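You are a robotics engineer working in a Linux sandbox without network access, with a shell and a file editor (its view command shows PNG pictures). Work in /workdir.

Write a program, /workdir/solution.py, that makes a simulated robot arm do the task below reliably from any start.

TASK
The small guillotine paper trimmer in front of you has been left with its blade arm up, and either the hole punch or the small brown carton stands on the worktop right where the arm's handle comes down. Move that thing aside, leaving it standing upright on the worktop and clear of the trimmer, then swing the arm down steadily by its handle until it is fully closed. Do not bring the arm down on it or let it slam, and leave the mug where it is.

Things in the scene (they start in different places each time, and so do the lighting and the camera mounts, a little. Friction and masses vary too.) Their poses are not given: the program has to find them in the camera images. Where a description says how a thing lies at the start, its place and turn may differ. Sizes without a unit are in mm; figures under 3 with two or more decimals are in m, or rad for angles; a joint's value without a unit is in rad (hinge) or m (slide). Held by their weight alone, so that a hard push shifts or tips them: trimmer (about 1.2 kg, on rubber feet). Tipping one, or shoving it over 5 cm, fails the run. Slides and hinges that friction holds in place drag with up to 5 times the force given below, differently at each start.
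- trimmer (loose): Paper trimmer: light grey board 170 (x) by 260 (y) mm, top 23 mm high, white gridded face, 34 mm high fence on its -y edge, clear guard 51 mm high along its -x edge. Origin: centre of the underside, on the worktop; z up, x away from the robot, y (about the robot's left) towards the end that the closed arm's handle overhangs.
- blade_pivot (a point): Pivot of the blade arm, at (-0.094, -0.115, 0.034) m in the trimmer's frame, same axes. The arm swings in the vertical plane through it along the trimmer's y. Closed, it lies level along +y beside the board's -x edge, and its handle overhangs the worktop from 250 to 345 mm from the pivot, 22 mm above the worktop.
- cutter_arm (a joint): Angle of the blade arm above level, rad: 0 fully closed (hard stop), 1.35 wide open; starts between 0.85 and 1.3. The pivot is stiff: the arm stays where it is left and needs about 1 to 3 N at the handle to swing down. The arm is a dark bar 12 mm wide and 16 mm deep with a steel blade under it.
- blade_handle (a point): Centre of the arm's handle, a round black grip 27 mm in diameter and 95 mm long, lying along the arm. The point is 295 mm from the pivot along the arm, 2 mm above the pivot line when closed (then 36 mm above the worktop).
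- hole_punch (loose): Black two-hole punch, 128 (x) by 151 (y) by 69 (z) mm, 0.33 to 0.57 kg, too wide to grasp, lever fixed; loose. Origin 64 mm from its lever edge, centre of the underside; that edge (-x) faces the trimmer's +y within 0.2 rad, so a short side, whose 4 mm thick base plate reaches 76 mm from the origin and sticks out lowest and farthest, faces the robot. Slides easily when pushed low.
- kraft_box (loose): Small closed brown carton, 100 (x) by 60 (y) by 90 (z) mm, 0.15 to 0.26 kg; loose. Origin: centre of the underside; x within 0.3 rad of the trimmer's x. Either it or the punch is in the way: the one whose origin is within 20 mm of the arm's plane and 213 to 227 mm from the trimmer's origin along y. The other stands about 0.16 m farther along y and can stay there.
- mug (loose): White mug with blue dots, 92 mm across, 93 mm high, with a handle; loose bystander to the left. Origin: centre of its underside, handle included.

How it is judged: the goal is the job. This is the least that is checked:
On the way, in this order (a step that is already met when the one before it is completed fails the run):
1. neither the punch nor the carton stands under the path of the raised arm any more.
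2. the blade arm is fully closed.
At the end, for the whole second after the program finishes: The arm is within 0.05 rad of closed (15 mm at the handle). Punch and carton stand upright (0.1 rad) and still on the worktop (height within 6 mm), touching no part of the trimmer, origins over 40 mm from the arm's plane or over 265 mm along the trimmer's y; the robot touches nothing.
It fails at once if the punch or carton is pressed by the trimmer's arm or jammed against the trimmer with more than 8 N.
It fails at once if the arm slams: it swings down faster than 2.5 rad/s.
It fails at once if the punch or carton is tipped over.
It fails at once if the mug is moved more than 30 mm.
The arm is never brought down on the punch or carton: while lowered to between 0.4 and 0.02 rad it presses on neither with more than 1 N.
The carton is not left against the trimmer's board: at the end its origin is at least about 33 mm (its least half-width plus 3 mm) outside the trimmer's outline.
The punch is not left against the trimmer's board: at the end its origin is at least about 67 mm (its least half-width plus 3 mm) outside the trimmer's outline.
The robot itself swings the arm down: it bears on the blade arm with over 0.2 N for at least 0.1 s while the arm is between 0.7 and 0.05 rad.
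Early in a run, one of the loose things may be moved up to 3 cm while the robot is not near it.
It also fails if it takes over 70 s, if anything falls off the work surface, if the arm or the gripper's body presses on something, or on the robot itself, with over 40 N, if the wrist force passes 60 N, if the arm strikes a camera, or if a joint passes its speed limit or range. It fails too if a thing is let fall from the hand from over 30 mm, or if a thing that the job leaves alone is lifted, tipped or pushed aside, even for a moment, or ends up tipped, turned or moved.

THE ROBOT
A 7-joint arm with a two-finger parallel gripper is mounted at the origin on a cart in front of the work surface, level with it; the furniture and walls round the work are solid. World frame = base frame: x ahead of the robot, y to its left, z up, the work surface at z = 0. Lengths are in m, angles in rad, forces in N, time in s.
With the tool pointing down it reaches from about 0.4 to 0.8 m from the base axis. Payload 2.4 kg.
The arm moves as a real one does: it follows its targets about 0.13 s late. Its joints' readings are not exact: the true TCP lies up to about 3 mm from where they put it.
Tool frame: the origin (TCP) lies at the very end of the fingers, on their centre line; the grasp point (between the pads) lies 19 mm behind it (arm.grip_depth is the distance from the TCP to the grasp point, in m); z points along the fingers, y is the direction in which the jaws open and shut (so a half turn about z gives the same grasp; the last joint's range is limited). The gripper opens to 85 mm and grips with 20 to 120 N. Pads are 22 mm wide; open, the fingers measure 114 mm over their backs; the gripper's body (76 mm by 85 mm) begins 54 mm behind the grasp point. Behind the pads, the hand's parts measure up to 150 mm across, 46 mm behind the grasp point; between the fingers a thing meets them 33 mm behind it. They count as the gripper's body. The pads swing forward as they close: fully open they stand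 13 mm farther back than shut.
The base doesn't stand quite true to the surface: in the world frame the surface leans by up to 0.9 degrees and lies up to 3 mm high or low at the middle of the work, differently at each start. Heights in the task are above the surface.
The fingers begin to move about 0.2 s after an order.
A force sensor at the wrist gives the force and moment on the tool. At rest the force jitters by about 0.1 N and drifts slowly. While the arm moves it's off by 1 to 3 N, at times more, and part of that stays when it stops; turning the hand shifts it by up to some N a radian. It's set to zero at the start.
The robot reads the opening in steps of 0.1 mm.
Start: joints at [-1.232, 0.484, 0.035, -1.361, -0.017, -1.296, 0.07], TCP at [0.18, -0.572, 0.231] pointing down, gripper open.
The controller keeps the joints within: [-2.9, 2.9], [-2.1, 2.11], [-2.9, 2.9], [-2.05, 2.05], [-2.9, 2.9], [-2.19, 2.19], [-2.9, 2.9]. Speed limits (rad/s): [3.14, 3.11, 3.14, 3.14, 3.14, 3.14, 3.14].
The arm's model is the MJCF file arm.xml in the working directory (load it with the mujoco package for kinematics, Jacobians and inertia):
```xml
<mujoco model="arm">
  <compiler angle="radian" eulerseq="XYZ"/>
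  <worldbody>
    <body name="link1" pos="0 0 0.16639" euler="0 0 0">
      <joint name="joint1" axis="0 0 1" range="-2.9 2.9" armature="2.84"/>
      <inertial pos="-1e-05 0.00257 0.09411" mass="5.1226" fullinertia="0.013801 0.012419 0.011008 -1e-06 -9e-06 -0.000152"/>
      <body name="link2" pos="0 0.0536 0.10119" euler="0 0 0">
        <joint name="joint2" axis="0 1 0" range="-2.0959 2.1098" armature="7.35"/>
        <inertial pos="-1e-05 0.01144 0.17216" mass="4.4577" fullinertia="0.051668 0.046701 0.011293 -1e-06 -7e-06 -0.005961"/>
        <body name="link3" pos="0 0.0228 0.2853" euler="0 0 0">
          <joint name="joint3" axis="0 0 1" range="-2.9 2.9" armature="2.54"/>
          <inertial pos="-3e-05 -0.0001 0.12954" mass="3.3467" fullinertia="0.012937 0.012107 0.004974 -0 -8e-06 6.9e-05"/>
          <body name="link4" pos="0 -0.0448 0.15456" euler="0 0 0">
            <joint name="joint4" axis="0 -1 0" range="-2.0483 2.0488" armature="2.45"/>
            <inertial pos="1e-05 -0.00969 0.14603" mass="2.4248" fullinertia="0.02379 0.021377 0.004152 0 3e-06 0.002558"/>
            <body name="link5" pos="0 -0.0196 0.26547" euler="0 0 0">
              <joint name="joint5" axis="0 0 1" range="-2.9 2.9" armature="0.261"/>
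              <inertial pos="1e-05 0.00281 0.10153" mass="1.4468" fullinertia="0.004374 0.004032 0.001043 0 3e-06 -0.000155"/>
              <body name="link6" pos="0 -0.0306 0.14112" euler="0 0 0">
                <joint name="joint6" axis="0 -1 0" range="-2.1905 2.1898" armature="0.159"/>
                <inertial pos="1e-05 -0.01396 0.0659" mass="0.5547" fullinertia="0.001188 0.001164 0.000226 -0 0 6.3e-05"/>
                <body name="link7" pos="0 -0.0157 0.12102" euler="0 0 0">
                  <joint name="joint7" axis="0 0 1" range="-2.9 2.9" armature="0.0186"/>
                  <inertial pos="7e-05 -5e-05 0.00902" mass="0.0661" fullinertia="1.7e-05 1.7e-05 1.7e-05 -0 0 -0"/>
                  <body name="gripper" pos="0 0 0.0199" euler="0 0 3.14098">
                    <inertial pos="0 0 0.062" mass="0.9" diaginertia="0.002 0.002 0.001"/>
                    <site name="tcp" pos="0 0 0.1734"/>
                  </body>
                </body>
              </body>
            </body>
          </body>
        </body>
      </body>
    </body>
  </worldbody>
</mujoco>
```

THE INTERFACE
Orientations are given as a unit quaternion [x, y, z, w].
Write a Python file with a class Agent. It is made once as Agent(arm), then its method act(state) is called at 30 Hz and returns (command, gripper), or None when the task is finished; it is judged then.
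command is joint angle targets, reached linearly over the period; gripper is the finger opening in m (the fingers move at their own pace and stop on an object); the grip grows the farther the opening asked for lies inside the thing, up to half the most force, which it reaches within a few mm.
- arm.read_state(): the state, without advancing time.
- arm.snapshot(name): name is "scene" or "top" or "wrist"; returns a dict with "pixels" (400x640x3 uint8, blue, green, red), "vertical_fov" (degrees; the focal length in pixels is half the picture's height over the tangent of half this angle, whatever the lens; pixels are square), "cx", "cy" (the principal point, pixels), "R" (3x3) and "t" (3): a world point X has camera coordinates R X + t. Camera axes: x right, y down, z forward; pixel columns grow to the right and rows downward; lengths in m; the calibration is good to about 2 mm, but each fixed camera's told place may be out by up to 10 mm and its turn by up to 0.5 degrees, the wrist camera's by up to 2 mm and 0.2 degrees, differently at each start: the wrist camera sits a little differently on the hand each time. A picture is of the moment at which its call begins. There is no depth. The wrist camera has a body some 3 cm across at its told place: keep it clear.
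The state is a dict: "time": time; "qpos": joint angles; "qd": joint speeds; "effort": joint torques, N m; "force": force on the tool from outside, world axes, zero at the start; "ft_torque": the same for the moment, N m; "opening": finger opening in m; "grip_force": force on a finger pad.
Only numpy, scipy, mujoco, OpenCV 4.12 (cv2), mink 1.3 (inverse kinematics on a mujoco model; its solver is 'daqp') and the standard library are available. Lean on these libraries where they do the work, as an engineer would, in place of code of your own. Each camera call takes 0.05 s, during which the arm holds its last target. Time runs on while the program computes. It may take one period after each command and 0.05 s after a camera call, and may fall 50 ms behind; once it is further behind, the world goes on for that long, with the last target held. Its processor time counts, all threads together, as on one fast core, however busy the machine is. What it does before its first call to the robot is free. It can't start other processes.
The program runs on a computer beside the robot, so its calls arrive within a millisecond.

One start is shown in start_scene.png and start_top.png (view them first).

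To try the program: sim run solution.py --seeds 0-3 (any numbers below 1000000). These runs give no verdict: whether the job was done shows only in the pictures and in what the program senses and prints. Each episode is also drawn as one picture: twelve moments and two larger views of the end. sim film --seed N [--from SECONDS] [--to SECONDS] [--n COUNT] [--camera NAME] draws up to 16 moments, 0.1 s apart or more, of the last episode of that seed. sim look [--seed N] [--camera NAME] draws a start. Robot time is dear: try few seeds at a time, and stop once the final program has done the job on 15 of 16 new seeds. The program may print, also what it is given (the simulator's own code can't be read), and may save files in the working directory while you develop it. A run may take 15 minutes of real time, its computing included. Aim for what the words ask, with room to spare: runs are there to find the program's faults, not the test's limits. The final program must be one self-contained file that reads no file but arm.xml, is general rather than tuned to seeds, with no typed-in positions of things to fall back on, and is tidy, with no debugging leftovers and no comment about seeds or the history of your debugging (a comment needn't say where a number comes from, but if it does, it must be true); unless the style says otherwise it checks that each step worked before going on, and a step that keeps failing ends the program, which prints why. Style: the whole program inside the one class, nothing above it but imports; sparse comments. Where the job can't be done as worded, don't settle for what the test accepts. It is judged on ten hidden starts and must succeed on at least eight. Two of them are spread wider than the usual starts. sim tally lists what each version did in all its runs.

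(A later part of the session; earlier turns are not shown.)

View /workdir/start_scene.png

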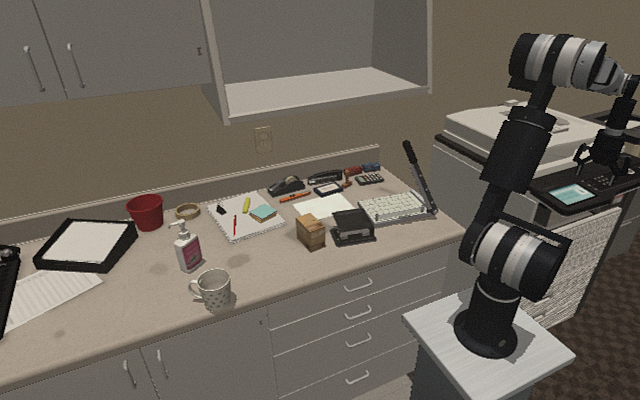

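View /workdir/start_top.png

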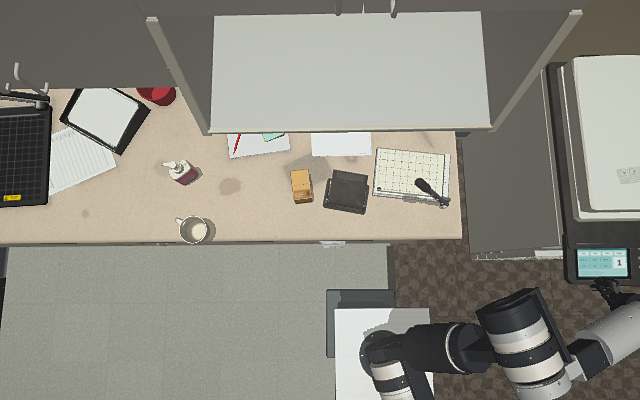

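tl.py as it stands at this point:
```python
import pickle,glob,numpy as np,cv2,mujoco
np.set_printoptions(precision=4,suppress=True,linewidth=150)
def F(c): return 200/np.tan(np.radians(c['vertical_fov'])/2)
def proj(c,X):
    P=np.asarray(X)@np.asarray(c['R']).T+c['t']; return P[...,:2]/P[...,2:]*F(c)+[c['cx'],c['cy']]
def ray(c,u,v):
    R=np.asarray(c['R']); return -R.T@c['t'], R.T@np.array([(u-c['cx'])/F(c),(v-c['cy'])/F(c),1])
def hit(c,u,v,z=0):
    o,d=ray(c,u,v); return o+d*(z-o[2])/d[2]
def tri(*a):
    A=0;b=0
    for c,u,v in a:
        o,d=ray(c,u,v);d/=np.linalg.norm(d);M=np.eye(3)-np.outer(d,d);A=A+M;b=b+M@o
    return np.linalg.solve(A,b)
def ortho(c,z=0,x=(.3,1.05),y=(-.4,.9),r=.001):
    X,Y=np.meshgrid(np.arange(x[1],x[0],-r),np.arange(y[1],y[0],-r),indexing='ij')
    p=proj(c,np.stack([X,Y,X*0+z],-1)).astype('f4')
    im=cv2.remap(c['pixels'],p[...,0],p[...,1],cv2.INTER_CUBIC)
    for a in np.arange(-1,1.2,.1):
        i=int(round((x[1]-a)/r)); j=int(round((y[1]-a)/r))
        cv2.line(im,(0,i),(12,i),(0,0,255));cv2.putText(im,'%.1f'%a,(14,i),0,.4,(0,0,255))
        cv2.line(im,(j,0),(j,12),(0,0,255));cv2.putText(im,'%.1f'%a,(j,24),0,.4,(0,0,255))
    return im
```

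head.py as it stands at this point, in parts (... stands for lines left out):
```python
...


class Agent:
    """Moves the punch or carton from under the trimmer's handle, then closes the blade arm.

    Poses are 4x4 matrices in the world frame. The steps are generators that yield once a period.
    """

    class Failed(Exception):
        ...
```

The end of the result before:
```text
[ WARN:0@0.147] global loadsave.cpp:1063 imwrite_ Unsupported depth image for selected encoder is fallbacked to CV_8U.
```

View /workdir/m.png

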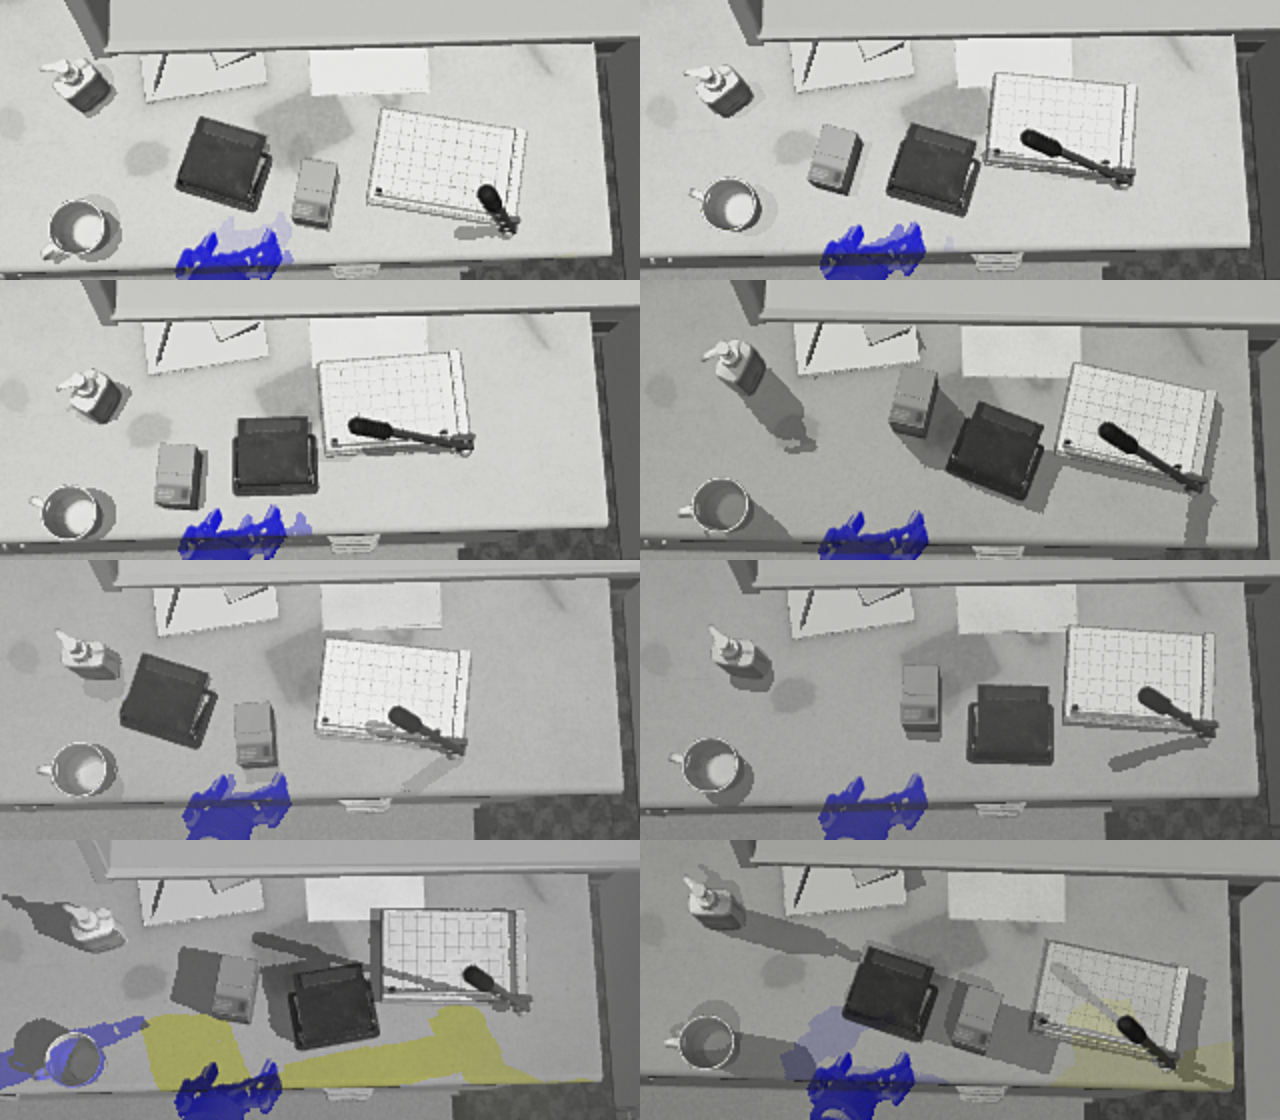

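```bash
cd /workdir; cat > solution.py <<'E'
from types import SimpleNamespace

import cv2
import mink
import mujoco
import numpy as np
from scipy.ndimage import map_coordinates
from scipy.optimize import least_squares
from scipy.spatial.transform import Rotation


class Agent:
    """Moves the punch or carton from under the trimmer's handle, then closes the blade arm.

    Poses are 4x4 matrices in the world frame. The steps are generators that yield once a period.
    """

    class Failed(Exception):
        pass

    DT = 1 / 30
    OPEN = 0.085
    PIVOT = np.array([-0.094, -0.115, 0.034])
    HANDLE = np.array([0.0, 0.295, 0.002])
    BOARD = (0.085, 0.130, 0.023)
    GRID_X = 0.0685 - 0.0261 * np.arange(6)
    GRID_Y = 0.1153 - 0.02508 * np.arange(9)
    # Footprints as (x0, x1, y0, y1). The punch's lever points along its +x in this program.
    OUTLINE = {"carton": (-0.05, 0.05, -0.03, 0.03), "punch": (-0.064, 0.064, -0.0755, 0.0755)}
    BASE = {"carton": OUTLINE["carton"], "punch": (-0.064, 0.043, -0.0755, 0.0755)}
    WORKSPACE = (0.38, 0.78, -0.25, 0.65)
    FINGER_ROW = 278
    PLANAR = (0, 1, 5)
    DOWN = np.diag([1.0, -1.0, -1.0, 1.0])

    def __init__(self, arm):
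        cv2.setNumThreads(1)
        self.arm = arm
        model = mujoco.MjModel.from_xml_path("arm.xml")
        self.config = mink.Configuration(model)
        self.tcp_task = mink.FrameTask("tcp", "site", 1.0, 0.3, lm_damping=1e-3)
        self.elbow_task = mink.PostureTask(model, [0, 0, 1, 0, 0, 0, 0])
        self.elbow_task.set_target(np.zeros(7))
        self.limits = [mink.ConfigurationLimit(model, min_distance_from_limits=0.02)]
        self.shapes = self.make_shapes()
        self.surface = np.eye(4)
        self.trimmer = None
        self.things = {}
        self.jaws = self.OPEN
        self.steps = self.job()

    def act(self, state):
        self.state = state
        try:
            next(self.steps)
        except StopIteration:
            return None
        except self.Failed as why:
            print("Stopped:", why)
            return None
        return self.q.copy(), self.jaws

    # The job

    def job(self):
        self.q = np.array(self.state["qpos"])
        yield from self.leave_start()
        yield from self.clear_the_way()
        yield from self.close_trimmer()
        print("Done: the way was cleared and the blade arm is closed.")

    def leave_start(self):
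        wrist = self.snap("wrist")
        camera = self.pose(wrist.eye, Rotation.from_matrix(wrist.R.T).as_rotvec())
        self.mount = np.linalg.solve(camera, self.tcp(self.q))
        for name in ("top", "scene") * 2:
            patches = self.patches(self.snap(name), "carton")
            if patches:
                break
            yield from self.wait(0.3)
        else:
            raise self.Failed("the fixed cameras do not show the carton")
        # The carton stands 0.22 to 0.38 m along the trimmer's y, so this view takes in everything.
        rough = self.pose((*(patches[0][1] - (-0.08, 0.30)), 0))
        goal = self.viewpoint(rough, (-0.16, 0.19, 0.64), (-0.04, 0.16, 0.03))
        self.trimmer = rough
        yield from self.glide(np.r_[self.q[0], goal[1:]])
        yield from self.glide(goal)
        self.survey(size=(0.24, 0.40), turn=0.6, needed=False)

    def clear_the_way(self):
        moves = 0
        for _ in range(6):
            yield from self.overview()
            name = min(self.things, key=lambda n: self.place(n)[1])
            self.roll = self.choose_roll()
            if self.is_clear(name) or (moves and self.is_clear(name, slack=0.008)):
                return
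            if moves == 3:
                break
            if (yield from self.look_closely(name)):
                goal = self.choose_spot(name)
                yield from self.push_punch(goal) if name == "punch" else self.carry_carton(goal)
                moves += 1
        raise self.Failed(f"the {name} could not be moved out of the way")

    def close_trimmer(self):
        yield from self.measure_blade()
        for _ in range(3):
            landed = yield from self.swing()
            yield from self.measure_blade()
            if abs(self.angle) < (0.04 if landed else 0.015):
                return
        raise self.Failed(f"the blade arm is still {self.angle:.2f} rad open")

    # Looking

    def viewpoint(self, frame, eye, target):
        """Joint angles that put the target in the clear part of the wrist picture, above the fingers."""
        for extra in np.arange(0, 0.121, 0.015):
            start = self.apply(frame, np.add(eye, (extra, 0, 0)))
            z = self.apply(frame, target) - start
            z /= np.linalg.norm(z)
            x = np.cross(z, frame[:3, 0])
            x /= np.linalg.norm(x)
            camera = self.pose(start)
            camera[:3, :3] = np.c_[x, np.cross(z, x), z]
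            q = self.solve(camera @ self.pose(turn=(-0.12, 0, 0)) @ self.mount)
            if q is not None:
                return q
        raise self.Failed("the camera cannot be brought over the work")

    def look_from(self, eye, target):
        yield from self.glide(self.viewpoint(self.trimmer, eye, target))

    def survey(self, size, turn, needed=True):
        view = self.snap("wrist")
        trimmer = self.find_trimmer(view, size, turn)
        if trimmer is None:
            return False
        self.trimmer = self.surface = trimmer
        self.wide_view = view
        if not needed:
            return True
        found = self.find_things(view)
        self.things.update(found)
        return len(found) == 2

    def overview(self):
        seen = set()
        for eye in ((-0.14, 0.24, 0.58), (-0.12, 0.33, 0.54), (-0.17, 0.16, 0.62), (-0.09, 0.24, 0.54)):
            yield from self.look_from(eye, (-0.04, 0.19, 0.03))
            view = self.snap("wrist")
            trimmer = self.find_trimmer(view, (0.16, 0.2), 0.4)
            if trimmer is None:
                continue
            self.trimmer = self.surface = trimmer
            self.wide_view = view
            found = self.find_things(view)
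            self.things.update(found)
            seen.update(found)
            if len(seen) == 2:
                return
        raise self.Failed("the trimmer, the punch and the carton were not all seen")

    def look_closely(self, name):
        """Sharpens the thing's pose from near by; false if something has shifted since the overview."""
        x, y, _ = self.place(name)
        yield from self.look_from((min(x - 0.05, -0.15), max(y, 0.22), 0.37), (x, y, 0.04))
        view = self.snap("wrist")
        found = self.find_things(view)
        pairs = [(self.things[n], found[n]) for n in found]
        pairs.append((self.trimmer, self.find_trimmer(view, (0.028, 0.028), 0.1)))
        if any(new is not None and np.hypot(*self.planar(old, new)[:2]) > 0.006 for old, new in pairs):
            print("Something has shifted; looking again.")
            return False
        self.things.update(found)
        return True

    def measure_blade(self):
        """Fits the board to several views at once, then the handle."""
        views = []
        for eye in ((-0.15, 0.14, 0.62), (-0.15, -0.04, 0.62), (-0.11, 0.04, 0.64), (-0.19, -0.09, 0.62)):
            yield from self.look_from(eye, (-0.05, 0.04, 0.08))
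            view = self.snap("wrist")
            trimmer = self.find_trimmer(view, (0.1, 0.1), 0.2)
            if trimmer is not None:
                views.append(view)
                if len(views) > 1 and self.find_blade(views, trimmer):
                    return
        raise self.Failed("the blade arm could not be located")

    # Clearing the way

    def place(self, name):
        return self.planar(self.trimmer, self.things[name])

    @staticmethod
    def rim(box, places):
        """Points round a footprint, for each (x, y, yaw)."""
        x0, x1, y0, y1 = box
        corners = np.array([x0 + 1j * y0, x1 + 1j * y0, x1 + 1j * y1, x0 + 1j * y1])
        points = np.linspace(corners, np.roll(corners, -1), 8, endpoint=False).ravel()
        x, y, yaw = np.moveaxis(places, -1, 0)[..., None]
        return x + 1j * y + points * np.exp(1j * yaw)

    @staticmethod
    def gap(points, box, place=(0, 0, 0)):
        """Least signed distance from the points to a footprint."""
        p = (points - complex(*place[:2])) * np.exp(-1j * place[2])
        dx, dy = np.maximum(box[0] - p.real, p.real - box[1]), np.maximum(box[2] - p.imag, p.imag - box[3])
        return np.where((dx > 0) & (dy > 0), np.hypot(dx, dy), np.maximum(dx, dy)).min(-1)

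    def board_gap(self, name, places):
        x, y, _ = self.BOARD
        return self.gap(self.rim(self.OUTLINE[name], places), (-x, x, -y, y))

    def hand_gap(self, name, places):
        """Distance from the space that the handle and the hand need when the arm is down."""
        beyond = {"carton": 0.060, "punch": 0.040}[name] - 0.045 * self.roll
        return self.gap(self.rim(self.OUTLINE[name], places), (-0.25, self.PIVOT[0] + beyond, 0.13, 0.235))

    def is_clear(self, name, slack=0.0):
        place = self.place(name)
        return self.hand_gap(name, place) > -slack and self.board_gap(name, place) > 0.003

    def paper_gap(self, points):
        """Signed distance from the white things at the back of the worktop, some of which are thick."""
        step, corner = 0.002, -0.04 + 0.14j
        plane = self.trimmer @ self.pose((corner.real, corner.imag, 0.005))
        paper = np.uint8(self.rectify(self.wide_view, self.wide_view.paper, plane, (0.3, 0.3), step) > 0.5)
        paper = cv2.morphologyEx(paper, cv2.MORPH_OPEN, np.ones((7, 7)))
        outside, inside = (cv2.distanceTransform(m, cv2.DIST_L2, 5) for m in (1 - paper, paper))
        cells = (points - corner) / step
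        distance = np.clip(outside - inside, -100, 100) * step
        return map_coordinates(distance, [cells.imag, cells.real], order=1, cval=1).min(-1)

    def choose_spot(self, name):
        """The (x, y, yaw) behind the arm's plane with the most room, there and on the way."""
        def lack(gap, wanted):
            return np.maximum(wanted - gap, 0)

        other = "punch" if name == "carton" else "carton"
        start = self.place(name)
        spots = np.stack(np.meshgrid(np.arange(0, 0.08, 0.004), np.arange(0.18, 0.29, 0.004),
                                     start[2] + np.linspace(-0.3, 0.3, 11)), -1).reshape(-1, 3)
        move = spots - start
        swept = self.OUTLINE[name] if name == "punch" else (-0.05, 0.05, -0.052, 0.052)
        cost = lack(self.hand_gap(name, spots), 0.02) ** 2
        cost += 0.024 * lack(self.paper_gap(self.rim(self.BASE[name], spots)), 0.01)
        cost += 1e-3 * (np.hypot(move[:, 0], move[:, 1]) + 0.4 * move[:, 2] ** 2)
        for share, weight in ((0.2, 1), (0.5, 1), (1, 3)):
            places = start + share * move
            cost += weight * lack(self.board_gap(name, places), 0.024) ** 2
            cost += weight * lack(self.gap(self.rim(swept, places), self.OUTLINE[other], self.place(other)),
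                                  0.024) ** 2
        if name == "punch":
            # A pushed thing follows the fingers only while it moves nearly straight ahead.
            heading = start[2] + self.facing(start[2], np.pi / 2)
            course = np.arctan2(move[:, 1], move[:, 0]) - heading
            cost += 0.2 * lack(-np.maximum(abs(course), abs(course - move[:, 2])), -0.25) ** 2
        return spots[np.argmin(cost)]

    @staticmethod
    def facing(yaw, period):
        """The multiple of the period that turns the yaw nearest to zero."""
        return -period * np.round(yaw / period)

    def push_punch(self, goal):
        start = self.place("punch")
        turn = self.facing(start[2], np.pi / 2)
        depth = np.max(-self.rim(self.OUTLINE["punch"], np.array([0, 0, -turn])).real)
        self.jaws = 0.06

        def hand(share, back, height):
            punch = self.flat(self.trimmer, *(start + share * (goal - start) + (0, 0, turn)))
            edge = punch @ self.pose((-depth - back, 0, height), (0, -tilt, 0))
            return edge @ self.pose((-0.011, 0, -self.shortening(self.jaws))) @ self.DOWN

        for tilt in np.arange(0.15, -0.26, -0.025):
            if self.solve(hand(0, 0.018, 0)) is not None:
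                break
        else:
            raise self.Failed("the near side of the punch is out of reach")
        standing = 0.022 * max(np.sin(tilt), 0)
        yield from self.line(hand(0, 0.014, 0.09))
        yield from self.line(hand(0, 0.014, standing + 0.009))
        floor = standing
        if (yield from self.touch_down(hand(0, 0.014, standing - 0.006))):
            floor += (self.tcp()[:3, 3] - hand(0, 0.014, standing)[:3, 3]) @ self.trimmer[:3, 2]
        height = floor + 0.002
        yield from self.line(hand(0, 0.014, height))
        yield from self.tare()
        yield from self.line(hand(0, 0, height), speed=0.02, limit=8)
        length = np.hypot(*(goal - start)[:2])
        if not (yield from self.follow(lambda u: hand(u, 0, height), length / 0.025, limit=8)):
            print("The punch met resistance; the push was ended.")
        forward = self.flat(self.trimmer, 0, 0, goal[2] + turn)[:3, 0]
        yield from self.line(self.pose(-0.03 * forward + (0, 0, 0.004)) @ self.tcp(self.q))
        yield from self.withdraw()

    def carry_carton(self, goal):
        start = self.place("carton")
        turn = self.facing(start[2], np.pi)
        self.jaws = 0.08

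        def hand(share, height):
            carton = self.flat(self.trimmer, *(start + share * (goal - start) + (0, 0, turn)))
            ahead = self.arm.grip_depth + self.shortening(0.06)
            return carton @ self.pose((0, 0, 0.075 + height), (0, -tilt, 0)) @ self.pose((0, 0, -ahead)) @ self.DOWN

        # Leaning the hand back keeps the wrist from the wall cabinet.
        for tilt in np.arange(0.35, -0.21, -0.05):
            if self.solve(hand(0, -0.005)) is not None:
                break
        else:
            raise self.Failed("the carton is out of reach")
        yield from self.line(hand(0, 0.055))
        yield from self.tare()
        held = (yield from self.line(hand(0, 0), speed=0.04, limit=5)) and (yield from self.grip(0.06))
        if not held:
            print("The carton was not gripped.")
            yield from self.release(0.08)
            yield from self.line(hand(0, 0.055))
            yield from self.withdraw()
            return
        yield from self.line(hand(0, 0.018), speed=0.04)
        yield from self.follow(lambda u: hand(u, 0.018), np.hypot(*(goal - start)[:2]) / 0.07)
        yield from self.touch_down(hand(1, -0.008))
        height = (self.tcp()[:3, 3] - hand(1, 0)[:3, 3]) @ self.trimmer[:3, 2]
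        if height > 0.005:
            print("The carton met something above the worktop; setting it down nearer.")
            yield from self.line(hand(1, 0.018), speed=0.04)
            goal = goal - (0.02, 0, 0)
            yield from self.line(hand(1, 0.018), speed=0.04)
            yield from self.touch_down(hand(1, -0.008))
        yield from self.release(0.08)
        along = self.flat(self.trimmer, 0, 0, goal[2] + turn)[:3, 0]
        yield from self.line(self.pose(-0.07 * along + (0, 0, 0.035)) @ self.tcp(self.q))
        yield from self.withdraw()

    def withdraw(self):
        """Comes out from under the wall cabinet before rising."""
        x, y, _ = self.planar(self.trimmer, self.tcp(self.q))
        q = self.viewpoint(self.trimmer, (-0.16, max(y, 0.23), 0.36), (-0.06, y, 0.04))
        shift = self.trimmer[:3, 0] * min(-0.1 - x, 0)
        out = self.pose(shift + (0, 0, max(0.11 - self.tcp(self.q)[2, 3], 0))) @ self.tcp(self.q)
        if self.solve(out) is not None:
            yield from self.line(out)
        self.jaws = self.OPEN
        yield from self.glide(q, settle=False)

    # Closing the blade arm

    def on_handle(self, angle, back=0.0, side=0.0, outward=0.0, hinge=None, roll=None):
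        """The hand with its jaws across the handle, rolled about it towards the robot."""
        hinge = self.hinge if hinge is None else hinge
        roll = self.roll if roll is None else roll
        return (hinge @ self.pose(turn=(angle, 0, 0)) @ self.pose(self.HANDLE + (side, outward, 0), (0, -roll, 0))
                @ self.pose(turn=(-0.3, 0, 0)) @ self.pose((0, 0, back - 0.016), (0, 0, np.pi / 2)) @ self.DOWN)

    def choose_roll(self):
        hinge = self.trimmer @ self.pose(self.PIVOT)
        for roll in np.arange(0.3, -0.21, -0.05):
            if all(self.solve(self.on_handle(angle, hinge=hinge, roll=roll + 0.03)) is not None
                   for angle in (-0.04, 0.15, 0.35, 0.6, 0.9, 1.3)):
                return roll
        raise self.Failed("the handle's path is out of reach")

    def swing(self):
        """Grips the handle and swings it down; true if the hard stop was felt."""
        start = self.angle
        ready = self.on_handle(start, back=0.07)
        above = self.solve(self.pose((0, 0, max(0.46 - ready[2, 3], 0))) @ ready)
        if above is None:
            raise self.Failed("the handle is out of reach")
        self.jaws = 0.06 if start > 0.3 else 0.042
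        yield from self.glide(above, settle=False)
        yield from self.line(ready, speed=0.15)
        yield from self.tare()
        landed = False
        if (yield from self.line(self.on_handle(start), speed=0.05, limit=4)):
            yield from self.tare()
            if (yield from self.grip(0.027)):
                landed = yield from self.lower_handle(start)
        yield from self.release(0.041)
        yield from self.line(self.tcp(self.q) @ self.pose((0, 0, -0.08)), speed=0.08)
        self.jaws = self.OPEN
        yield from self.line(self.pose((-0.03, 0, max(0.2 - self.tcp(self.q)[2, 3], 0.08))) @ self.tcp(self.q))
        return landed

    def lower_handle(self, angle):
        """Follows the arc, giving way across it so that the trimmer is not dragged."""
        give, speed, drags = np.zeros(2), 0.0, []
        for tick in range(600):
            force = self.blade(angle)[:3, :3].T @ self.force()
            slack = 0.3 if tick < 20 else 2.0
            give += 4e-4 * self.DT * np.clip(force[:2] - np.clip(force[:2], -slack, slack), -15, 15)
            if tick >= 20:
                speed = min(speed + 0.4 * self.DT, 0.33, max(0.035, 1.5 * (angle - 0.015)))
                angle -= speed * self.DT
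                drags.append(force[2])
            rise = force[2] - np.median(drags[-30:]) if len(drags) > 25 else 0.0
            if angle < 0.045 and rise > 3:
                self.hold()
                return True
            if np.linalg.norm(force) > 35 or np.abs(give).max() > 0.015 or (angle < 0.5 and rise > 6):
                self.hold()
                print(f"The blade arm met resistance at {angle:.2f} rad.")
                return False
            if angle < -0.035:
                break
            self.q = self.track(self.on_handle(angle, side=give[0], outward=give[1]), self.q)
            yield
        return False

    # Motion

    def tcp(self, q=None):
        self.config.update(np.array(self.state["qpos"] if q is None else q))
        return self.config.get_transform_frame_to_world("tcp", "site").as_matrix()

    def track(self, T, q, rounds=3):
        self.config.update(q)
        self.tcp_task.set_target(mink.SE3.from_matrix(T))
        for _ in range(rounds):
            step = mink.solve_ik(self.config, [self.tcp_task, self.elbow_task], 1, "daqp", 1e-6, limits=self.limits)
            self.config.integrate_inplace(step / max(1, np.abs(step).max() / 0.3), 1)
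            if np.abs(step).max() < 1e-4:
                break
        return self.config.q.copy()

    def solve(self, T):
        """Elbow-up joint angles for the pose, or None if it is out of reach."""
        q = self.track(T, np.array([np.arctan2(T[1, 3], T[0, 3]), 0.3, 0, -1.6, 0, -1.2, 0]), rounds=25)
        return q if np.abs(self.tcp(q) - T).max() < 5e-4 else None

    def ramp(self, duration):
        u = np.linspace(0, 1, int(max(duration, 0.3) / self.DT) + 1)[1:]
        return (1 - np.cos(np.pi * u)) / 2

    def wait(self, duration):
        for _ in range(round(duration / self.DT)):
            yield

    def glide(self, goal, settle=True):
        start = self.q
        for u in self.ramp(0.35 + np.abs(goal - start).max() / 1.0):
            self.q = start + u * (goal - start)
            yield
        yield from self.wait(0.4 if settle else 0)

    def follow(self, path, duration, limit=np.inf):
        """Takes the hand along path(0..1); stops short and gives false if the force passes the limit."""
        for u in self.ramp(duration):
            if limit < np.inf and np.linalg.norm(self.force()) > limit:
                self.hold()
                return False
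            self.q = self.track(path(u), self.q)
            yield
        return True

    def line(self, goal, speed=0.12, limit=np.inf):
        start = self.tcp(self.q)
        shift = goal[:3, 3] - start[:3, 3]
        turn = Rotation.from_matrix(start[:3, :3].T @ goal[:3, :3]).as_rotvec()
        duration = 0.2 + max(np.linalg.norm(shift) / speed, np.linalg.norm(turn) / 0.7)
        return (yield from self.follow(lambda u: self.pose(u * shift) @ start @ self.pose(turn=u * turn),
                                       duration, limit))

    def touch_down(self, goal):
        yield from self.tare()
        start = self.tcp(self.q)
        shift = goal[:3, 3] - start[:3, 3]
        for u in np.arange(0, 1, 0.008 * self.DT / np.linalg.norm(shift)):
            if self.force()[2] > 2.5:
                self.hold()
                yield from self.wait(0.25)
                return True
            self.q = self.track(self.pose(u * shift) @ start, self.q)
            yield
        return False

    def hold(self):
        self.q = np.array(self.state["qpos"])

    def tare(self):
        yield from self.wait(0.3)
        self.bias = np.array(self.state["force"])

    def force(self):
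        return self.state["force"] - self.bias

    def grip(self, width):
        while self.jaws > width - 0.006:
            self.jaws -= (0.06 if self.jaws > width + 0.012 else 0.025) * self.DT
            yield
        yield from self.wait(0.45)
        return abs(self.state["opening"] - width) < 0.006 and self.state["grip_force"] > 10

    def release(self, opening):
        self.jaws = opening
        for _ in range(45):
            yield
            if self.state["opening"] > opening - 0.002:
                return
        raise self.Failed("the gripper does not open")

    @staticmethod
    def shortening(opening):
        """How far the fingertips stand behind the TCP at this opening."""
        return 0.057 - np.sqrt(0.057 ** 2 - (opening / 2 - 0.006) ** 2)

    # Geometry

    @staticmethod
    def pose(position=(0, 0, 0), turn=(0, 0, 0)):
        T = np.eye(4)
        T[:3, :3] = cv2.Rodrigues(np.array(turn, float))[0]
        T[:3, 3] = position
        return T

    @staticmethod
    def apply(T, points):
        return np.asarray(points) @ T[:3, :3].T + T[:3, 3]

    @staticmethod
    def planar(frame, T):
        local = np.linalg.solve(frame, T)
        return np.array([local[0, 3], local[1, 3], np.arctan2(local[1, 0], local[0, 0])])

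    def flat(self, frame, x, y, yaw):
        return frame @ self.pose((x, y, 0), (0, 0, yaw))

    def blade(self, angle):
        return self.hinge @ self.pose(turn=(angle, 0, 0))

    @staticmethod
    def make_shapes():
        """The convex parts of each thing, as vertices."""
        def prism(profile, half_width):
            return np.array([(x, y, z) for x, z in profile for y in (-half_width, half_width)])

        ring = np.linspace(0, 2 * np.pi, 16, endpoint=False) + np.pi / 16
        plate = [(-0.0105 + 0.0455 * np.sign(c) + 0.008 * c, 0.0675 * np.sign(s) + 0.008 * s, z)
                 for c, s in zip(np.cos(ring), np.sin(ring)) for z in (0, 0.004)]
        lever = prism([(0.064, 0.064), (0.038, 0.069), (-0.051, 0.058)], 0.0605)
        cheeks = prism([(-0.057, 0.004), (-0.055, 0.05), (-0.045, 0.058), (-0.03, 0.057), (0.03, 0.004)], 0.066)
        grip = [(r * np.cos(a), y, 0.002 + r * np.sin(a)) for a in ring
                for y, r in ((0.25, 0.011), (0.256, 0.0135), (0.335, 0.0135), (0.342, 0.01), (0.345, 0.005))]
        bar = [(x, y, z) for x in (-0.008, 0.008) for y in (-0.015, 0.25) for z in (-0.025, 0.01)]
        return {"carton": [prism([(-0.05, 0), (0.05, 0), (0.05, 0.09), (-0.05, 0.09)], 0.03)],
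                "punch": [np.array(plate), lever, cheeks], "handle": [np.array(grip)], "bar": [np.array(bar)]}

    # Vision

    def snap(self, name):
        """A picture as maps of lightness and colour, each relative to the worktop's."""
        shot = self.arm.snapshot(name)
        f = 200 / np.tan(np.radians(shot["vertical_fov"]) / 2)
        K = np.array([[f, 0, shot["cx"]], [0, f, shot["cy"]], [0, 0, 1]])
        R, t = np.asarray(shot["R"]), np.asarray(shot["t"])
        view = SimpleNamespace(P=K @ np.c_[R, t], R=R, eye=-R.T @ t, usable=np.ones((400, 640), np.uint8))
        if name == "wrist":
            view.usable[self.FINGER_ROW:] = 0
        x0, x1, y0, y1 = self.WORKSPACE
        spots = self.project(view, np.eye(4), np.mgrid[x0:x1:0.01, y0:y1:0.01, 0:1].reshape(3, -1).T)
        u, v = np.int32(spots[self.sample(view.usable, spots, 0) > 0]).T
        bgr = np.log(cv2.GaussianBlur(shot["pixels"].astype(np.float32), (0, 0), 0.7) + 3)
        if len(u):
            bgr -= np.median(bgr[v, u], axis=0)
        b, g, r = cv2.split(bgr)
        view.light = (b + g + r) / 3
        view.carton = np.clip((np.minimum(r - b, 2.5 * (g - b)) - 0.04) / 0.2, 0, 1)
        view.dark = np.clip((-view.light - 0.4) / 0.7, 0, 1) * (1 - cv2.medianBlur(view.carton, 3))
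        view.paper = (b - r > 0.06) & (view.light > -0.05)
        return view

    @staticmethod
    def homography(view, plane, step=1.0):
        return view.P @ plane @ np.array([[step, 0, 0], [0, step, 0], [0, 0, 0], [0, 0, 1]])

    def rectify(self, view, image, plane, size, step):
        return cv2.warpPerspective(image.astype(np.float32), self.homography(view, plane, step),
                                   tuple(round(s / step) for s in size),
                                   flags=cv2.INTER_LINEAR | cv2.WARP_INVERSE_MAP)

    def project(self, view, T, points):
        h = self.apply(view.P @ T, points)
        return h[..., :2] / h[..., 2:]

    @staticmethod
    def sample(image, pixels, order=1):
        return map_coordinates(image, [pixels[..., 1], pixels[..., 0]], order=order)

    def silhouette(self, view, name, T):
        mask = np.zeros_like(view.usable)
        for part in self.shapes[name]:
            cv2.fillConvexPoly(mask, cv2.convexHull(np.int32(self.project(view, T, part) * 16)), 1, shift=4)
        return mask

    def match(self, view, T, points, normals, image, kernel, least, reach):
        """Looks along each point's normal for the kernel's best response."""
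        if len(points) < 30:
            return None
        pixels = self.project(view, T, points)
        offsets = np.arange(-reach - 2, reach + 2.1, 0.5)
        profiles = self.sample(image, pixels[:, None] + offsets[:, None] * normals[:, None])
        response = cv2.filter2D(profiles, -1, np.float32([kernel]))[:, 3:-3]
        best = 1 + np.argmax(response[:, 1:-1], axis=1)
        before, peak, after = (response[np.arange(len(best)), best + k] for k in (-1, 0, 1))
        shift = np.clip((before - after) / np.minimum(before - 2 * peak + after, -1e-6), -1, 1)
        target = (pixels * normals).sum(1) + offsets[best + 3] + shift / 4
        good = peak > least
        return SimpleNamespace(view=view, points=points[good], normals=normals[good], target=target[good],
                               tried=len(points))

    def match_outline(self, view, T, reach, name, hidden):
        points, normals = [], []
        for part in self.shapes[name]:
            pixels = self.project(view, T, part)
            hull = cv2.convexHull(np.float32(pixels), returnPoints=False)[:, 0]
            for i, j in zip(hull, np.roll(hull, -1)):
                d = pixels[j] - pixels[i]
                count = min(round(np.hypot(*d) / 2.5), 200)
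                points.append(part[i] + np.outer((np.arange(count) + 0.5) / max(count, 1), part[j] - part[i]))
                normals.append(np.tile(np.array([d[1], -d[0]]) / np.hypot(*d), (count, 1)))
        points, normals = np.vstack(points), np.vstack(normals)
        free = cv2.erode(view.usable & (1 - hidden(view, T)), np.ones((5, 5)), borderValue=0)
        free &= 1 - self.silhouette(view, name, T)
        seen = self.sample(free, self.project(view, T, points) + 2 * normals, 0) > 0
        image = view.carton if name == "carton" else view.dark
        return self.match(view, T, points[seen], normals[seen], image, (1, 0, 0, 0, -1), 0.12, reach)

    def match_grid(self, view, T, reach):
        z = self.BOARD[2]
        along_y = [(x, y, z) for x in self.GRID_X[:5] for y in np.arange(-0.08, 0.115, 0.005)]
        along_x = [(x, y, z) for y in self.GRID_Y for x in np.arange(-0.052, 0.075, 0.0052)]
        points = np.array(along_y + along_x)
        ahead = np.array([(0, 1e-3, 0)] * len(along_y) + [(1e-3, 0, 0)] * len(along_x))
        pixels = self.project(view, T, points)
        d = self.project(view, T, points + ahead) - pixels
        normals = d[:, ::-1] * (1, -1) / np.linalg.norm(d, axis=1, keepdims=True)
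        free = cv2.erode(view.usable & (view.dark < 0.3), np.ones((11, 11)), borderValue=0)
        seen = self.sample(free, pixels, 0) > 0
        return self.match(view, T, points[seen], normals[seen], view.light,
                          (0.5, 0, 0, 0, -1, 0, 0, 0, 0.5), 0.02, reach)

    def refine(self, views, T, freedoms, reaches, matcher, *details):
        """Fits the pose's given freedoms to the views; returns it and the share of points that agree."""
        def moved(values):
            step = np.zeros(6)
            step[list(freedoms)] = values
            return T @ self.pose(step[:3], step[3:])

        def errors(values):
            return np.concatenate([(self.project(m.view, moved(values), m.points) * m.normals).sum(1) - m.target
                                   for m in matches])

        for reach in reaches:
            matches = [m for m in (matcher(view, T, reach, *details) for view in views) if m]
            if sum(len(m.points) for m in matches) < 20:
                return T, 0.0
            fit = least_squares(errors, np.zeros(len(freedoms)), loss="cauchy", f_scale=reach / 4,
                                x_scale="jac", max_nfev=12)
            T = moved(fit.x)
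        return T, np.sum(np.abs(fit.fun) < 1.5) / sum(m.tried for m in matches)

    def centre(self, view, mask):
        """Where a patch lies on the worktop, and its area there, taking it to be 50 mm up."""
        to_plane = np.linalg.inv(self.homography(view, self.surface @ self.pose((0, 0, 0.05))))
        m = cv2.moments(mask & view.usable, True)
        x, y, w = to_plane @ (np.array([m["m10"], m["m01"], m["m00"] + 1e-9]) / (m["m00"] + 1e-9))
        return np.array([x, y]) / w, m["m00"] * abs(np.linalg.det(to_plane) / w ** 3)

    def patches(self, view, name):
        """Patches of the thing's colour and about its size, as (mask, place), likeliest first."""
        image, levels, size = (view.carton, [0.5], 0.008) if name == "carton" else (view.dark, [0.3, 0.55], 0.018)
        x0, x1, y0, y1 = self.WORKSPACE
        found = []
        for level in levels:
            mask = cv2.morphologyEx(np.uint8(image > level) & view.usable, cv2.MORPH_OPEN,
                                    np.ones((3, 3) if name == "carton" else (9, 9)))
            for contour in cv2.findContours(mask, cv2.RETR_EXTERNAL, cv2.CHAIN_APPROX_SIMPLE)[0]:
                if cv2.contourArea(contour) < 150:
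                    continue
                contour = cv2.convexHull(contour) if name == "carton" else contour
                patch = cv2.drawContours(np.zeros_like(mask), [contour], 0, 1, cv2.FILLED)
                place, area = self.centre(view, patch)
                x, y, _ = self.apply(self.surface, (*place, 0))
                if x0 < x < x1 and y0 < y < y1 and 0.5 < area / size < 2.5:
                    found.append((abs(np.log(area / size)), patch, place))
        return [entry[1:] for entry in sorted(found, key=lambda entry: entry[0])]

    def find_things(self, view):
        found = {}
        hidden = np.zeros_like(view.usable)
        for name, span in (("carton", np.pi / 2), ("punch", np.pi)):
            fits = []
            for patch, middle in self.patches(view, name)[:2]:
                place, guesses = middle, []
                for yaw in np.arange(-span, span, 0.13):
                    shape = self.silhouette(view, name, self.flat(self.surface, *place, yaw))
                    place = place + middle - self.centre(view, shape)[0]
                    T = self.flat(self.surface, *place, yaw)
                    guesses.append((np.count_nonzero(self.silhouette(view, name, T) & view.usable ^ patch), T))
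                guesses.sort(key=lambda guess: guess[0])
                fits += [self.refine([view], T, self.PLANAR, (8, 4, 2), self.match_outline, name, lambda *_: hidden)
                         for _, T in guesses[:3]]
            T, agree = max(fits, key=lambda fit: fit[1], default=(None, 0))
            if agree > 0.65:
                found[name] = T
                hidden = self.silhouette(view, name, T)
        return found

    def find_trimmer(self, view, size, turn):
        """Searches round the last known pose for the board's grid and edges, then fits the grid."""
        step = 0.002
        half = np.array(self.BOARD[:2]) + 0.004
        pattern = np.zeros(np.int32(np.round(2 * half[::-1] / step)), np.float32)
        lines = [((x, -0.088), (x, 0.118)) for x in self.GRID_X] + [((-0.064, y), (0.078, y)) for y in self.GRID_Y]
        lines += [((x, -0.11), (x, 0.129)) for x in (-0.083, 0.084)]
        lines += [((-0.083, y), (0.084, y)) for y in (-0.11, 0.129)]
        for line in lines:
            cv2.line(pattern, *np.int32(np.round((line + half) / step)).tolist(), 1)
        pattern = cv2.GaussianBlur(pattern, (0, 0), 0.8)
        ridges = cv2.morphologyEx(view.light, cv2.MORPH_BLACKHAT, np.ones((7, 7)))
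        ridges = np.minimum(ridges, 0.12) * (view.dark < 0.5) * view.usable
        size = np.add(size, 2 * half)
        best = (-np.inf, None)
        for yaw in np.arange(-turn, turn + 1e-6, 0.02):
            corner = self.flat(self.trimmer, 0, 0, yaw) @ self.pose((*(-size / 2), 0))
            image = self.rectify(view, ridges, corner @ self.pose((0, 0, self.BOARD[2])), size, step)
            _, score, _, at = cv2.minMaxLoc(cv2.matchTemplate(image, pattern, cv2.TM_CCOEFF))
            if score > best[0]:
                best = (score, self.flat(corner, *(np.multiply(at, step) + half), 0))
        T, _ = self.refine([view], best[1], self.PLANAR, (5,), self.match_grid)
        T, agree = self.refine([view], T, range(6), (4, 2), self.match_grid)
        return T if agree > 0.75 and T[2, 2] > 0.998 and abs(T[2, 3]) < 0.02 else None

    def find_blade(self, views, trimmer):
        """Sets the hinge's pose, shifted sideways onto the handle as seen, and the arm's angle."""
        trimmer, agree = self.refine(views, trimmer, range(6), (3, 2), self.match_grid)
        if agree < 0.75:
            del views[0]
            return False
        hinge = trimmer @ self.pose(self.PIVOT)
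        core = [(x, y, 0.002) for x in (-0.008, 0, 0.008) for y in np.linspace(0.258, 0.338, 9)]
        core += [(0, y, 0.002) for y in np.linspace(0.04, 0.24, 12)]
        around = [(x, y, 0.002) for x in (-0.019, 0.019) for y in np.linspace(0.27, 0.34, 8)]

        def likeness(T):
            return sum(self.sample(view.dark * view.usable, self.project(view, T, points)).mean() * weight
                       for view in views for points, weight in ((core, 1), (around, -0.7)))

        def hidden(view, T):
            return self.silhouette(view, "bar", T) | self.silhouette(view, "punch", self.things["punch"])

        T = max((hinge @ self.pose(turn=(a, 0, 0)) for a in np.arange(-0.04, 1.42, 0.015)), key=likeness)
        T, agree = self.refine(views, T, (0, 3), (10, 5, 2), self.match_outline, "handle", hidden)
        local = np.linalg.solve(hinge, T)
        if agree < 0.6 or abs(local[0, 3]) > 0.008:
            return False
        self.trimmer = self.surface = trimmer
        self.hinge = hinge @ self.pose((local[0, 3], 0, 0))
        self.angle = np.arctan2(local[2, 1], local[1, 1])
        return True
E
python - <<'E'
s=open('/workdir/solution.py').read()
a=s.index("    def survey(self");b=s.index("    def overview(self")
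s=s[:a]+s[b:]
s=s.replace("""        self.survey(size=(0.24, 0.40), turn=0.6, needed=False)
""","""        trimmer = self.find_trimmer(self.snap("wrist"), (0.24, 0.40), 0.6)
        if trimmer is not None:
            self.trimmer = self.surface = trimmer
""")
open('/workdir/solution.py','w').write(s)
E
cat > devtail.py <<'E'

import pickle as _pk, time as _tm
_Base=Agent
class _Rec:
    def __init__(s,arm,log): s.a=arm; s.log=log; s.grip_depth=arm.grip_depth
    def snapshot(s,n):
        c=s.a.snapshot(n); s.log['shots'].append(dict(c,name=n,time=s.a.read_state()['time'])); return c
class Agent(_Base):
    def __init__(s,arm):
        s.log={'shots':[],'st':[],'ev':[]}; np.set_printoptions(precision=4,suppress=True,linewidth=170)
        super().__init__(_Rec(arm,s.log))
    def p(s,*a): print('%.1f'%s.state['time'],*a)
    def act(s,st):
        try: r=super().act(st)
        except Exception:
            import traceback; print(traceback.format_exc()); r=None
        g=s.steps;n=[]
        while g is not None and getattr(g,'gi_frame',None): n.append(g.gi_code.co_name); g=g.gi_yieldfrom
        s.log['st'].append(dict(st,cmd=s.q.copy(),jaws=s.jaws,ph='/'.join(n[2:])))
        if r is None:
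            s.log['hinge']=getattr(s,'hinge',None)
            _pk.dump(s.log,open('/workdir/d/r_%.2f.pkl'%_tm.time(),'wb'))
        return r
    def overview(s):
        yield from super().overview(); T=s.trimmer
        s.p('overview',T[:3,3],Rotation.from_matrix(T[:3,:3]).as_rotvec(),{n:s.place(n) for n in s.things})
    def is_clear(s,n,*a,**k):
        s.p('gaps',n,'roll %.2f hand %.4f board %.4f'%(s.roll,s.hand_gap(n,s.place(n)),s.board_gap(n,s.place(n)))); return super().is_clear(n,*a,**k)
    def choose_spot(s,n):
        g=super().choose_spot(n); s.p('spot',n,s.place(n),'->',g,'hand %.4f board %.4f paper %.4f'%(s.hand_gap(n,g),s.board_gap(n,g),s.paper_gap(s.rim(s.BASE[n],g)))); return g
    def touch_down(s,g):
        r=yield from super().touch_down(g); s.p('touch',r,'above goal %.4f'%(s.tcp()[2,3]-g[2,3])); return r
    def grip(s,w):
        r=yield from super().grip(w); s.p('grip',r,s.state['opening'],s.state['grip_force'],s.force()); return r
    def find_blade(s,v,t):
        r=super().find_blade(v,t);T=s.trimmer
        s.p('blade',r,*((T[:3,3],Rotation.from_matrix(T[:3,:3]).as_rotvec(),'angle %.4f side %.4f'%(s.angle,np.linalg.solve(T,s.hinge)[0,3]+.094)) if r else ())); s.log['ev'].append((s.state['time'],getattr(s,'hinge',None),getattr(s,'angle',None))); return r
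    def lower_handle(s,a):
        r=yield from super().lower_handle(a); l=np.linalg.solve(s.hinge,s.tcp()@s.pose((0,0,-.016)))[:3,3]
        s.p('lowered',r,'angle %.4f side %.4f radius %.4f'%(np.arctan2(l[2]-.002,l[1]),l[0],np.hypot(*l[1:])),s.force()); return r
E
cat > go.sh <<'E'
#!/bin/bash
cd /workdir; cat solution.py devtail.py > dev.py
for s in "$@"; do sim run dev.py --seeds $s; mv d/r_*.pkl d/run$s.pkl; done
E
chmod +x go.sh
cat > dry.py <<'E'
# kinematic dry run over wide starts: reach, joint speeds, clearances
from tl import *
import sys
exec(open('solution.py').read())
d=pickle.load(open('d/s4.pkl','rb'))
class A:
    grip_depth=.0187
    def snapshot(s,n): return d[n]
class D(Agent):
    def snap(s,n): return super().snap(n) if s.trimmer is None else None
    def patches(s,v,n): return [(None,s.true['carton'][:2,3]+rng.uniform(-.02,.02,2))]
    def find_trimmer(s,*a): return s.T
    def find_things(s,v): return dict(s.true)
    def paper_gap(s,p): return np.ones(p.shape[:-1])
    def find_blade(s,v,t): s.hinge=s.T@s.pose(s.PIVOT); s.angle=s.th; return True
    def grip(s,w): s.jaws=w; yield from s.wait(1.3); return True
    def touch_down(s,g): yield from s.line(s.pose((0,0,.007))@g,speed=.008); yield from s.wait(.55); return True
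    def push_punch(s,g): s.true['punch']=s.flat(s.T,*g); yield from super().push_punch(g)
    def carry_carton(s,g): s.true['carton']=s.flat(s.T,*g); yield from super().carry_carton(g)
    def lower_handle(s,a): s.on=True; yield from super().lower_handle(a); s.th=0; return True
rng=np.random.default_rng(1);m=mujoco.MjModel.from_xml_path('arm.xml');X=mujoco.MjData(m)
for k in range(int(sys.argv[1])):
    g=D(A());U=lambda a,b:rng.choice([a,b,rng.uniform(a,b)])
    x,y,yaw=U(.515,.625),U(-.14,.15),U(-.3,.12);g.T=g.pose((x,y,0),(0,0,yaw));g.th=th=U(.85,1.3);g.on=False
    if x-.094-.22*yaw-.08<.36: continue
    a,b=rng.permutation(['punch','carton']);g.true={str(a):g.flat(g.T,-.094+U(-.02,.02),.22,U(-.1,.1)),str(b):g.flat(g.T,-.09,.385,0)}
    q=np.array([-1.232,.484,.035,-1.361,-.017,-1.296,.07]);n=0;sp=0;cab=(9,);bl=(9,);qm=np.zeros(7)
    bar=g.apply(g.T@g.pose(g.PIVOT,(th,0,0)),[(0,r,0) for r in np.linspace(0,.335,30)])
    import io,contextlib;o=io.StringIO()
    while True:
        with contextlib.redirect_stdout(o): r=g.act(dict(qpos=q,force=np.zeros(3),opening=g.jaws,grip_force=30,time=n/30))
        if r is None: break
        sp=max(sp,abs(r[0]-q).max()*30);q=r[0];n+=1;qm=np.maximum(qm,abs(q))
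        if n%3: continue
        X.qpos[:]=q;mujoco.mj_kinematics(m,X);T=g.tcp(q);P=X.xpos;R=X.xmat.reshape(-1,3,3)
        S=[(P[5]+R[5][:,2]*t,.055) for t in np.linspace(-.25,.1,8)]+[(P[6]+R[6][:,1]*t,.05) for t in(-.04,0,.04)]+[(g.apply(T,(0,0,-t)),.047) for t in np.linspace(.1,.3,6)]+[(g.apply(T,(.0845,-.0214,-.143)),.025)]
        S+=[(g.apply(T,(0,sg*(g.jaws/2+w),-t)),.014) for sg in(-1,1) for w,t in((.007,.02),(.02,.06))]
        C=np.array([c for c,_ in S]);rr=np.array([r for _,r in S])
        gg=g.steps;nm=[]
        while gg is not None and gg.gi_frame: nm.append(gg.gi_code.co_name);gg=gg.gi_yieldfrom
        nm='/'.join(nm[2:])
        cab=min(cab,(round((np.hypot(np.maximum(.61-C[:,0],0),np.maximum(.445-C[:,2],0))-rr).min(),3),nm))
        if not g.on and not nm.startswith(('swing/line','swing/grip','swing/tare')): bl=min(bl,(round((np.linalg.norm(C[:,None]-bar,axis=2).min(1)-rr).min()-.014,3),nm))
    print('%.3f %.2f %.2f th%.2f'%(x,y,yaw,th),a,'roll %.2f t%.0f sp%.1f'%(getattr(g,'roll',9),n/30,sp),qm[4:].round(1),'cab',*cab,'blade',*bl,o.getvalue().strip()[:60].replace('Done: the way was cleared and the blade arm is closed.',''))
E
python dry.py 50
```

```text
0.571 -0.10 -0.30 th0.85 carton roll 0.30 t41 sp1.3 [0.7 1.5 1.7] cab 0.03 carry_carton/carry_carton/follow blade 0.047 overview/look_from/glide 
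0.515 -0.14 -0.30 th1.30 punch roll 0.15 t42 sp1.3 [0.9 1.9 2.2] cab 0.061 push_punch/push_punch/withdraw/line/follow blade 0.07 swing/glide 
0.623 0.07 -0.07 th0.85 carton roll 0.30 t41 sp1.3 [0.7 1.5 1.6] cab 0.03 carry_carton/carry_carton/follow blade 0.045 carry_carton/carry_carton/line/follow 
0.625 -0.13 0.12 th1.30 carton roll 0.10 t21 sp1.2 [0.4 1.5 0.6] cab 0.017 carry_carton/carry_carton/follow blade 0.113 measure_blade/look_from/glide Stopped: the handle is out of reach
0.571 -0.10 -0.30 th1.20 carton roll 0.30 t42 sp1.3 [1.  1.6 2.1] cab 0.024 carry_carton/carry_carton/follow blade 0.091 swing/glide 
0.515 0.15 -0.30 th0.85 carton roll -0.05 t42 sp1.4 [0.6 1.7 1.7] cab 0.023 swing/line/follow blade 0.06 carry_carton/carry_carton/follow 
0.621 -0.14 0.08 th1.30 carton roll 0.10 t22 sp1.2 [0.3 1.5 0.6] cab 0.016 carry_carton/carry_carton/follow blade 0.113 measure_blade/look_from/glide Stopped: the handle is out of reach
0.542 0.08 -0.30 th0.88 punch roll 0.10 t43 sp1.4 [0.6 1.6 1.7] cab -0.025 glide blade 0.066 push_punch/push_punch/follow 
0.625 -0.14 0.12 th0.85 carton roll 0.10 t38 sp1.2 [0.6 1.9 2.1] cab 0.021 swing/grip/wait blade 0.034 overview/look_from/glide 
0.625 -0.04 0.12 th0.85 punch roll 0.20 t41 sp1.3 [0.7 1.7 2. ] cab 0.032 push_punch/push_punch/withdraw/line/follow blade 0.036 overview/look_from/glide 
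0.607 -0.03 0.12 th1.30 punch roll 0.15 t43 sp1.4 [0.9 2.1 2.2] cab 0.023 swing/grip/wait blade 0.085 swing/glide 
0.570 -0.14 0.12 th0.91 punch roll -0.10 t41 sp1.3 [0.5 2.1 2.2] cab 0.005 swing/line/follow blade 0.032 overview/look_from/glide 
0.625 0.15 0.06 th0.85 carton roll 0.30 t41 sp1.4 [0.6 1.5 1.6] cab 0.042 carry_carton/carry_carton/follow blade 0.052 overview/look_from/glide 
0.584 0.15 0.12 th1.03 punch roll 0.30 t43 sp1.4 [0.9 1.5 1.9] cab 0.033 glide blade 0.099 overview/look_from/glide 
0.625 0.15 -0.30 th1.30 carton roll 0.30 t43 sp1.4 [1.2 1.7 1.9] cab 0.004 glide blade 0.071 swing/glide 
0.515 0.15 -0.30 th0.85 punch roll -0.05 t43 sp1.4 [0.6 1.7 1.7] cab -0.025 glide blade 0.054 push_punch/push_punch/follow 
0.556 0.15 -0.30 th1.30 carton roll 0.10 t43 sp1.4 [1.1 1.7 1.9] cab 0.03 carry_carton/carry_carton/follow blade 0.063 swing/glide 
0.601 0.15 -0.30 th1.30 carton roll 0.25 t43 sp1.4 [1.2 1.7 1.9] cab 0.022 carry_carton/carry_carton/follow blade 0.069 swing/glide 
0.625 -0.14 -0.24 th1.30 carton roll 0.30 t42 sp1.3 [1.  1.8 2.1] cab 0.02 overview/look_from/glide blade 0.072 swing/glide 
0.608 0.13 -0.30 th0.85 punch roll 0.30 t42 sp1.3 [0.6 1.6 1.6] cab -0.047 glide blade 0.043 push_punch/push_punch/line/follow 
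0.625 0.15 -0.30 th1.30 punch roll 0.30 t44 sp1.4 [1.2 1.7 1.9] cab -0.047 glide blade 0.071 swing/glide 
0.515 -0.14 -0.30 th1.22 carton roll 0.15 t42 sp1.3 [0.9 1.9 2.2] cab 0.03 carry_carton/carry_carton/follow blade 0.089 swing/glide 
0.625 0.15 0.12 th0.85 punch roll 0.30 t41 sp1.4 [0.7 1.5 1.7] cab 0.012 glide blade 0.037 push_punch/push_punch/line/follow 
0.625 0.15 0.03 th0.85 carton roll 0.30 t41 sp1.4 [0.6 1.5 1.6] cab 0.038 carry_carton/carry_carton/follow blade 0.053 overview/look_from/glide 
0.586 -0.04 0.12 th0.85 carton roll 0.10 t40 sp1.3 [0.6 1.8 2. ] cab 0.023 carry_carton/carry_carton/follow blade 0.028 overview/look_from/glide 
0.625 -0.01 -0.28 th1.02 carton roll 0.30 t41 sp1.3 [0.9 1.5 1.7] cab 0.02 glide blade 0.09 overview/look_from/glide 
0.515 -0.14 -0.21 th0.85 punch roll 0.05 t42 sp1.3 [0.6 1.8 1.9] cab 0.027 push_punch/push_punch/withdraw/line/follow blade 0.023 overview/look_from/glide 
0.625 -0.06 0.12 th0.85 punch roll 0.15 t40 sp1.4 [0.6 1.8 2. ] cab 0.033 swing/glide blade 0.036 look_closely/look_from/glide 
0.515 0.15 -0.30 th1.30 carton roll -0.05 t44 sp1.4 [1.1 1.7 2. ] cab 0.024 swing/line/follow blade 0.057 swing/glide 
0.572 -0.14 -0.30 th1.30 punch roll 0.30 t43 sp1.3 [1.  1.8 2.1] cab 0.029 push_punch/push_punch/withdraw/line/follow blade 0.07 swing/glide 
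0.585 0.15 -0.30 th1.30 punch roll 0.20 t43 sp1.4 [1.2 1.7 1.9] cab -0.047 glide blade 0.067 swing/glide 
0.619 -0.14 -0.22 th1.06 carton roll 0.30 t41 sp1.3 [0.8 1.6 2. ] cab 0.024 carry_carton/carry_carton/follow blade 0.093 overview/look_from/glide 
0.557 -0.02 -0.30 th1.06 carton roll 0.30 t42 sp1.3 [0.9 1.5 1.8] cab 0.037 carry_carton/carry_carton/follow blade 0.09 carry_carton/carry_carton/line/follow 
0.593 -0.08 -0.30 th0.85 carton roll 0.30 t41 sp1.3 [0.6 1.5 1.6] cab 0.023 carry_carton/carry_carton/follow blade 0.052 overview/look_from/glide 
0.625 0.15 0.12 th1.30 carton roll 0.30 t42 sp1.4 [1.  1.7 2.1] cab 0.032 swing/glide blade 0.069 swing/glide 
0.576 -0.02 0.06 th0.85 punch roll 0.15 t41 sp1.4 [0.6 1.7 2. ] cab 0.08 push_punch/push_punch/withdraw/line/follow blade 0.03 overview/look_from/glide 
0.625 -0.14 0.12 th1.03 punch roll 0.10 t41 sp1.3 [0.7 2.1 2.2] cab 0.008 swing/grip/wait blade 0.078 overview/look_from/glide 
0.593 0.07 -0.19 th1.30 punch roll 0.30 t42 sp1.4 [1.1 1.5 2. ] cab -0.008 glide blade 0.066 swing/glide 
0.625 -0.02 -0.30 th0.85 carton roll 0.30 t41 sp1.3 [0.7 1.5 1.5] cab 0.016 overview/look_from/glide blade 0.045 carry_carton/carry_carton/line/follow 
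0.530 0.09 -0.12 th0.85 carton roll 0.20 t42 sp1.3 [0.6 1.6 1.5] cab 0.077 carry_carton/carry_carton/touch_down/line/follow blade 0.055 overview/look_from/glide 
0.625 -0.14 -0.30 th0.99 punch roll 0.30 t41 sp1.3 [0.8 1.5 1.9] cab -0.002 glide blade 0.087 look_closely/look_from/glide 
0.567 -0.14 -0.30 th0.85 carton roll 0.30 t40 sp1.3 [0.7 1.4 1.8] cab 0.036 carry_carton/carry_carton/follow blade 0.042 overview/look_from/glide
```

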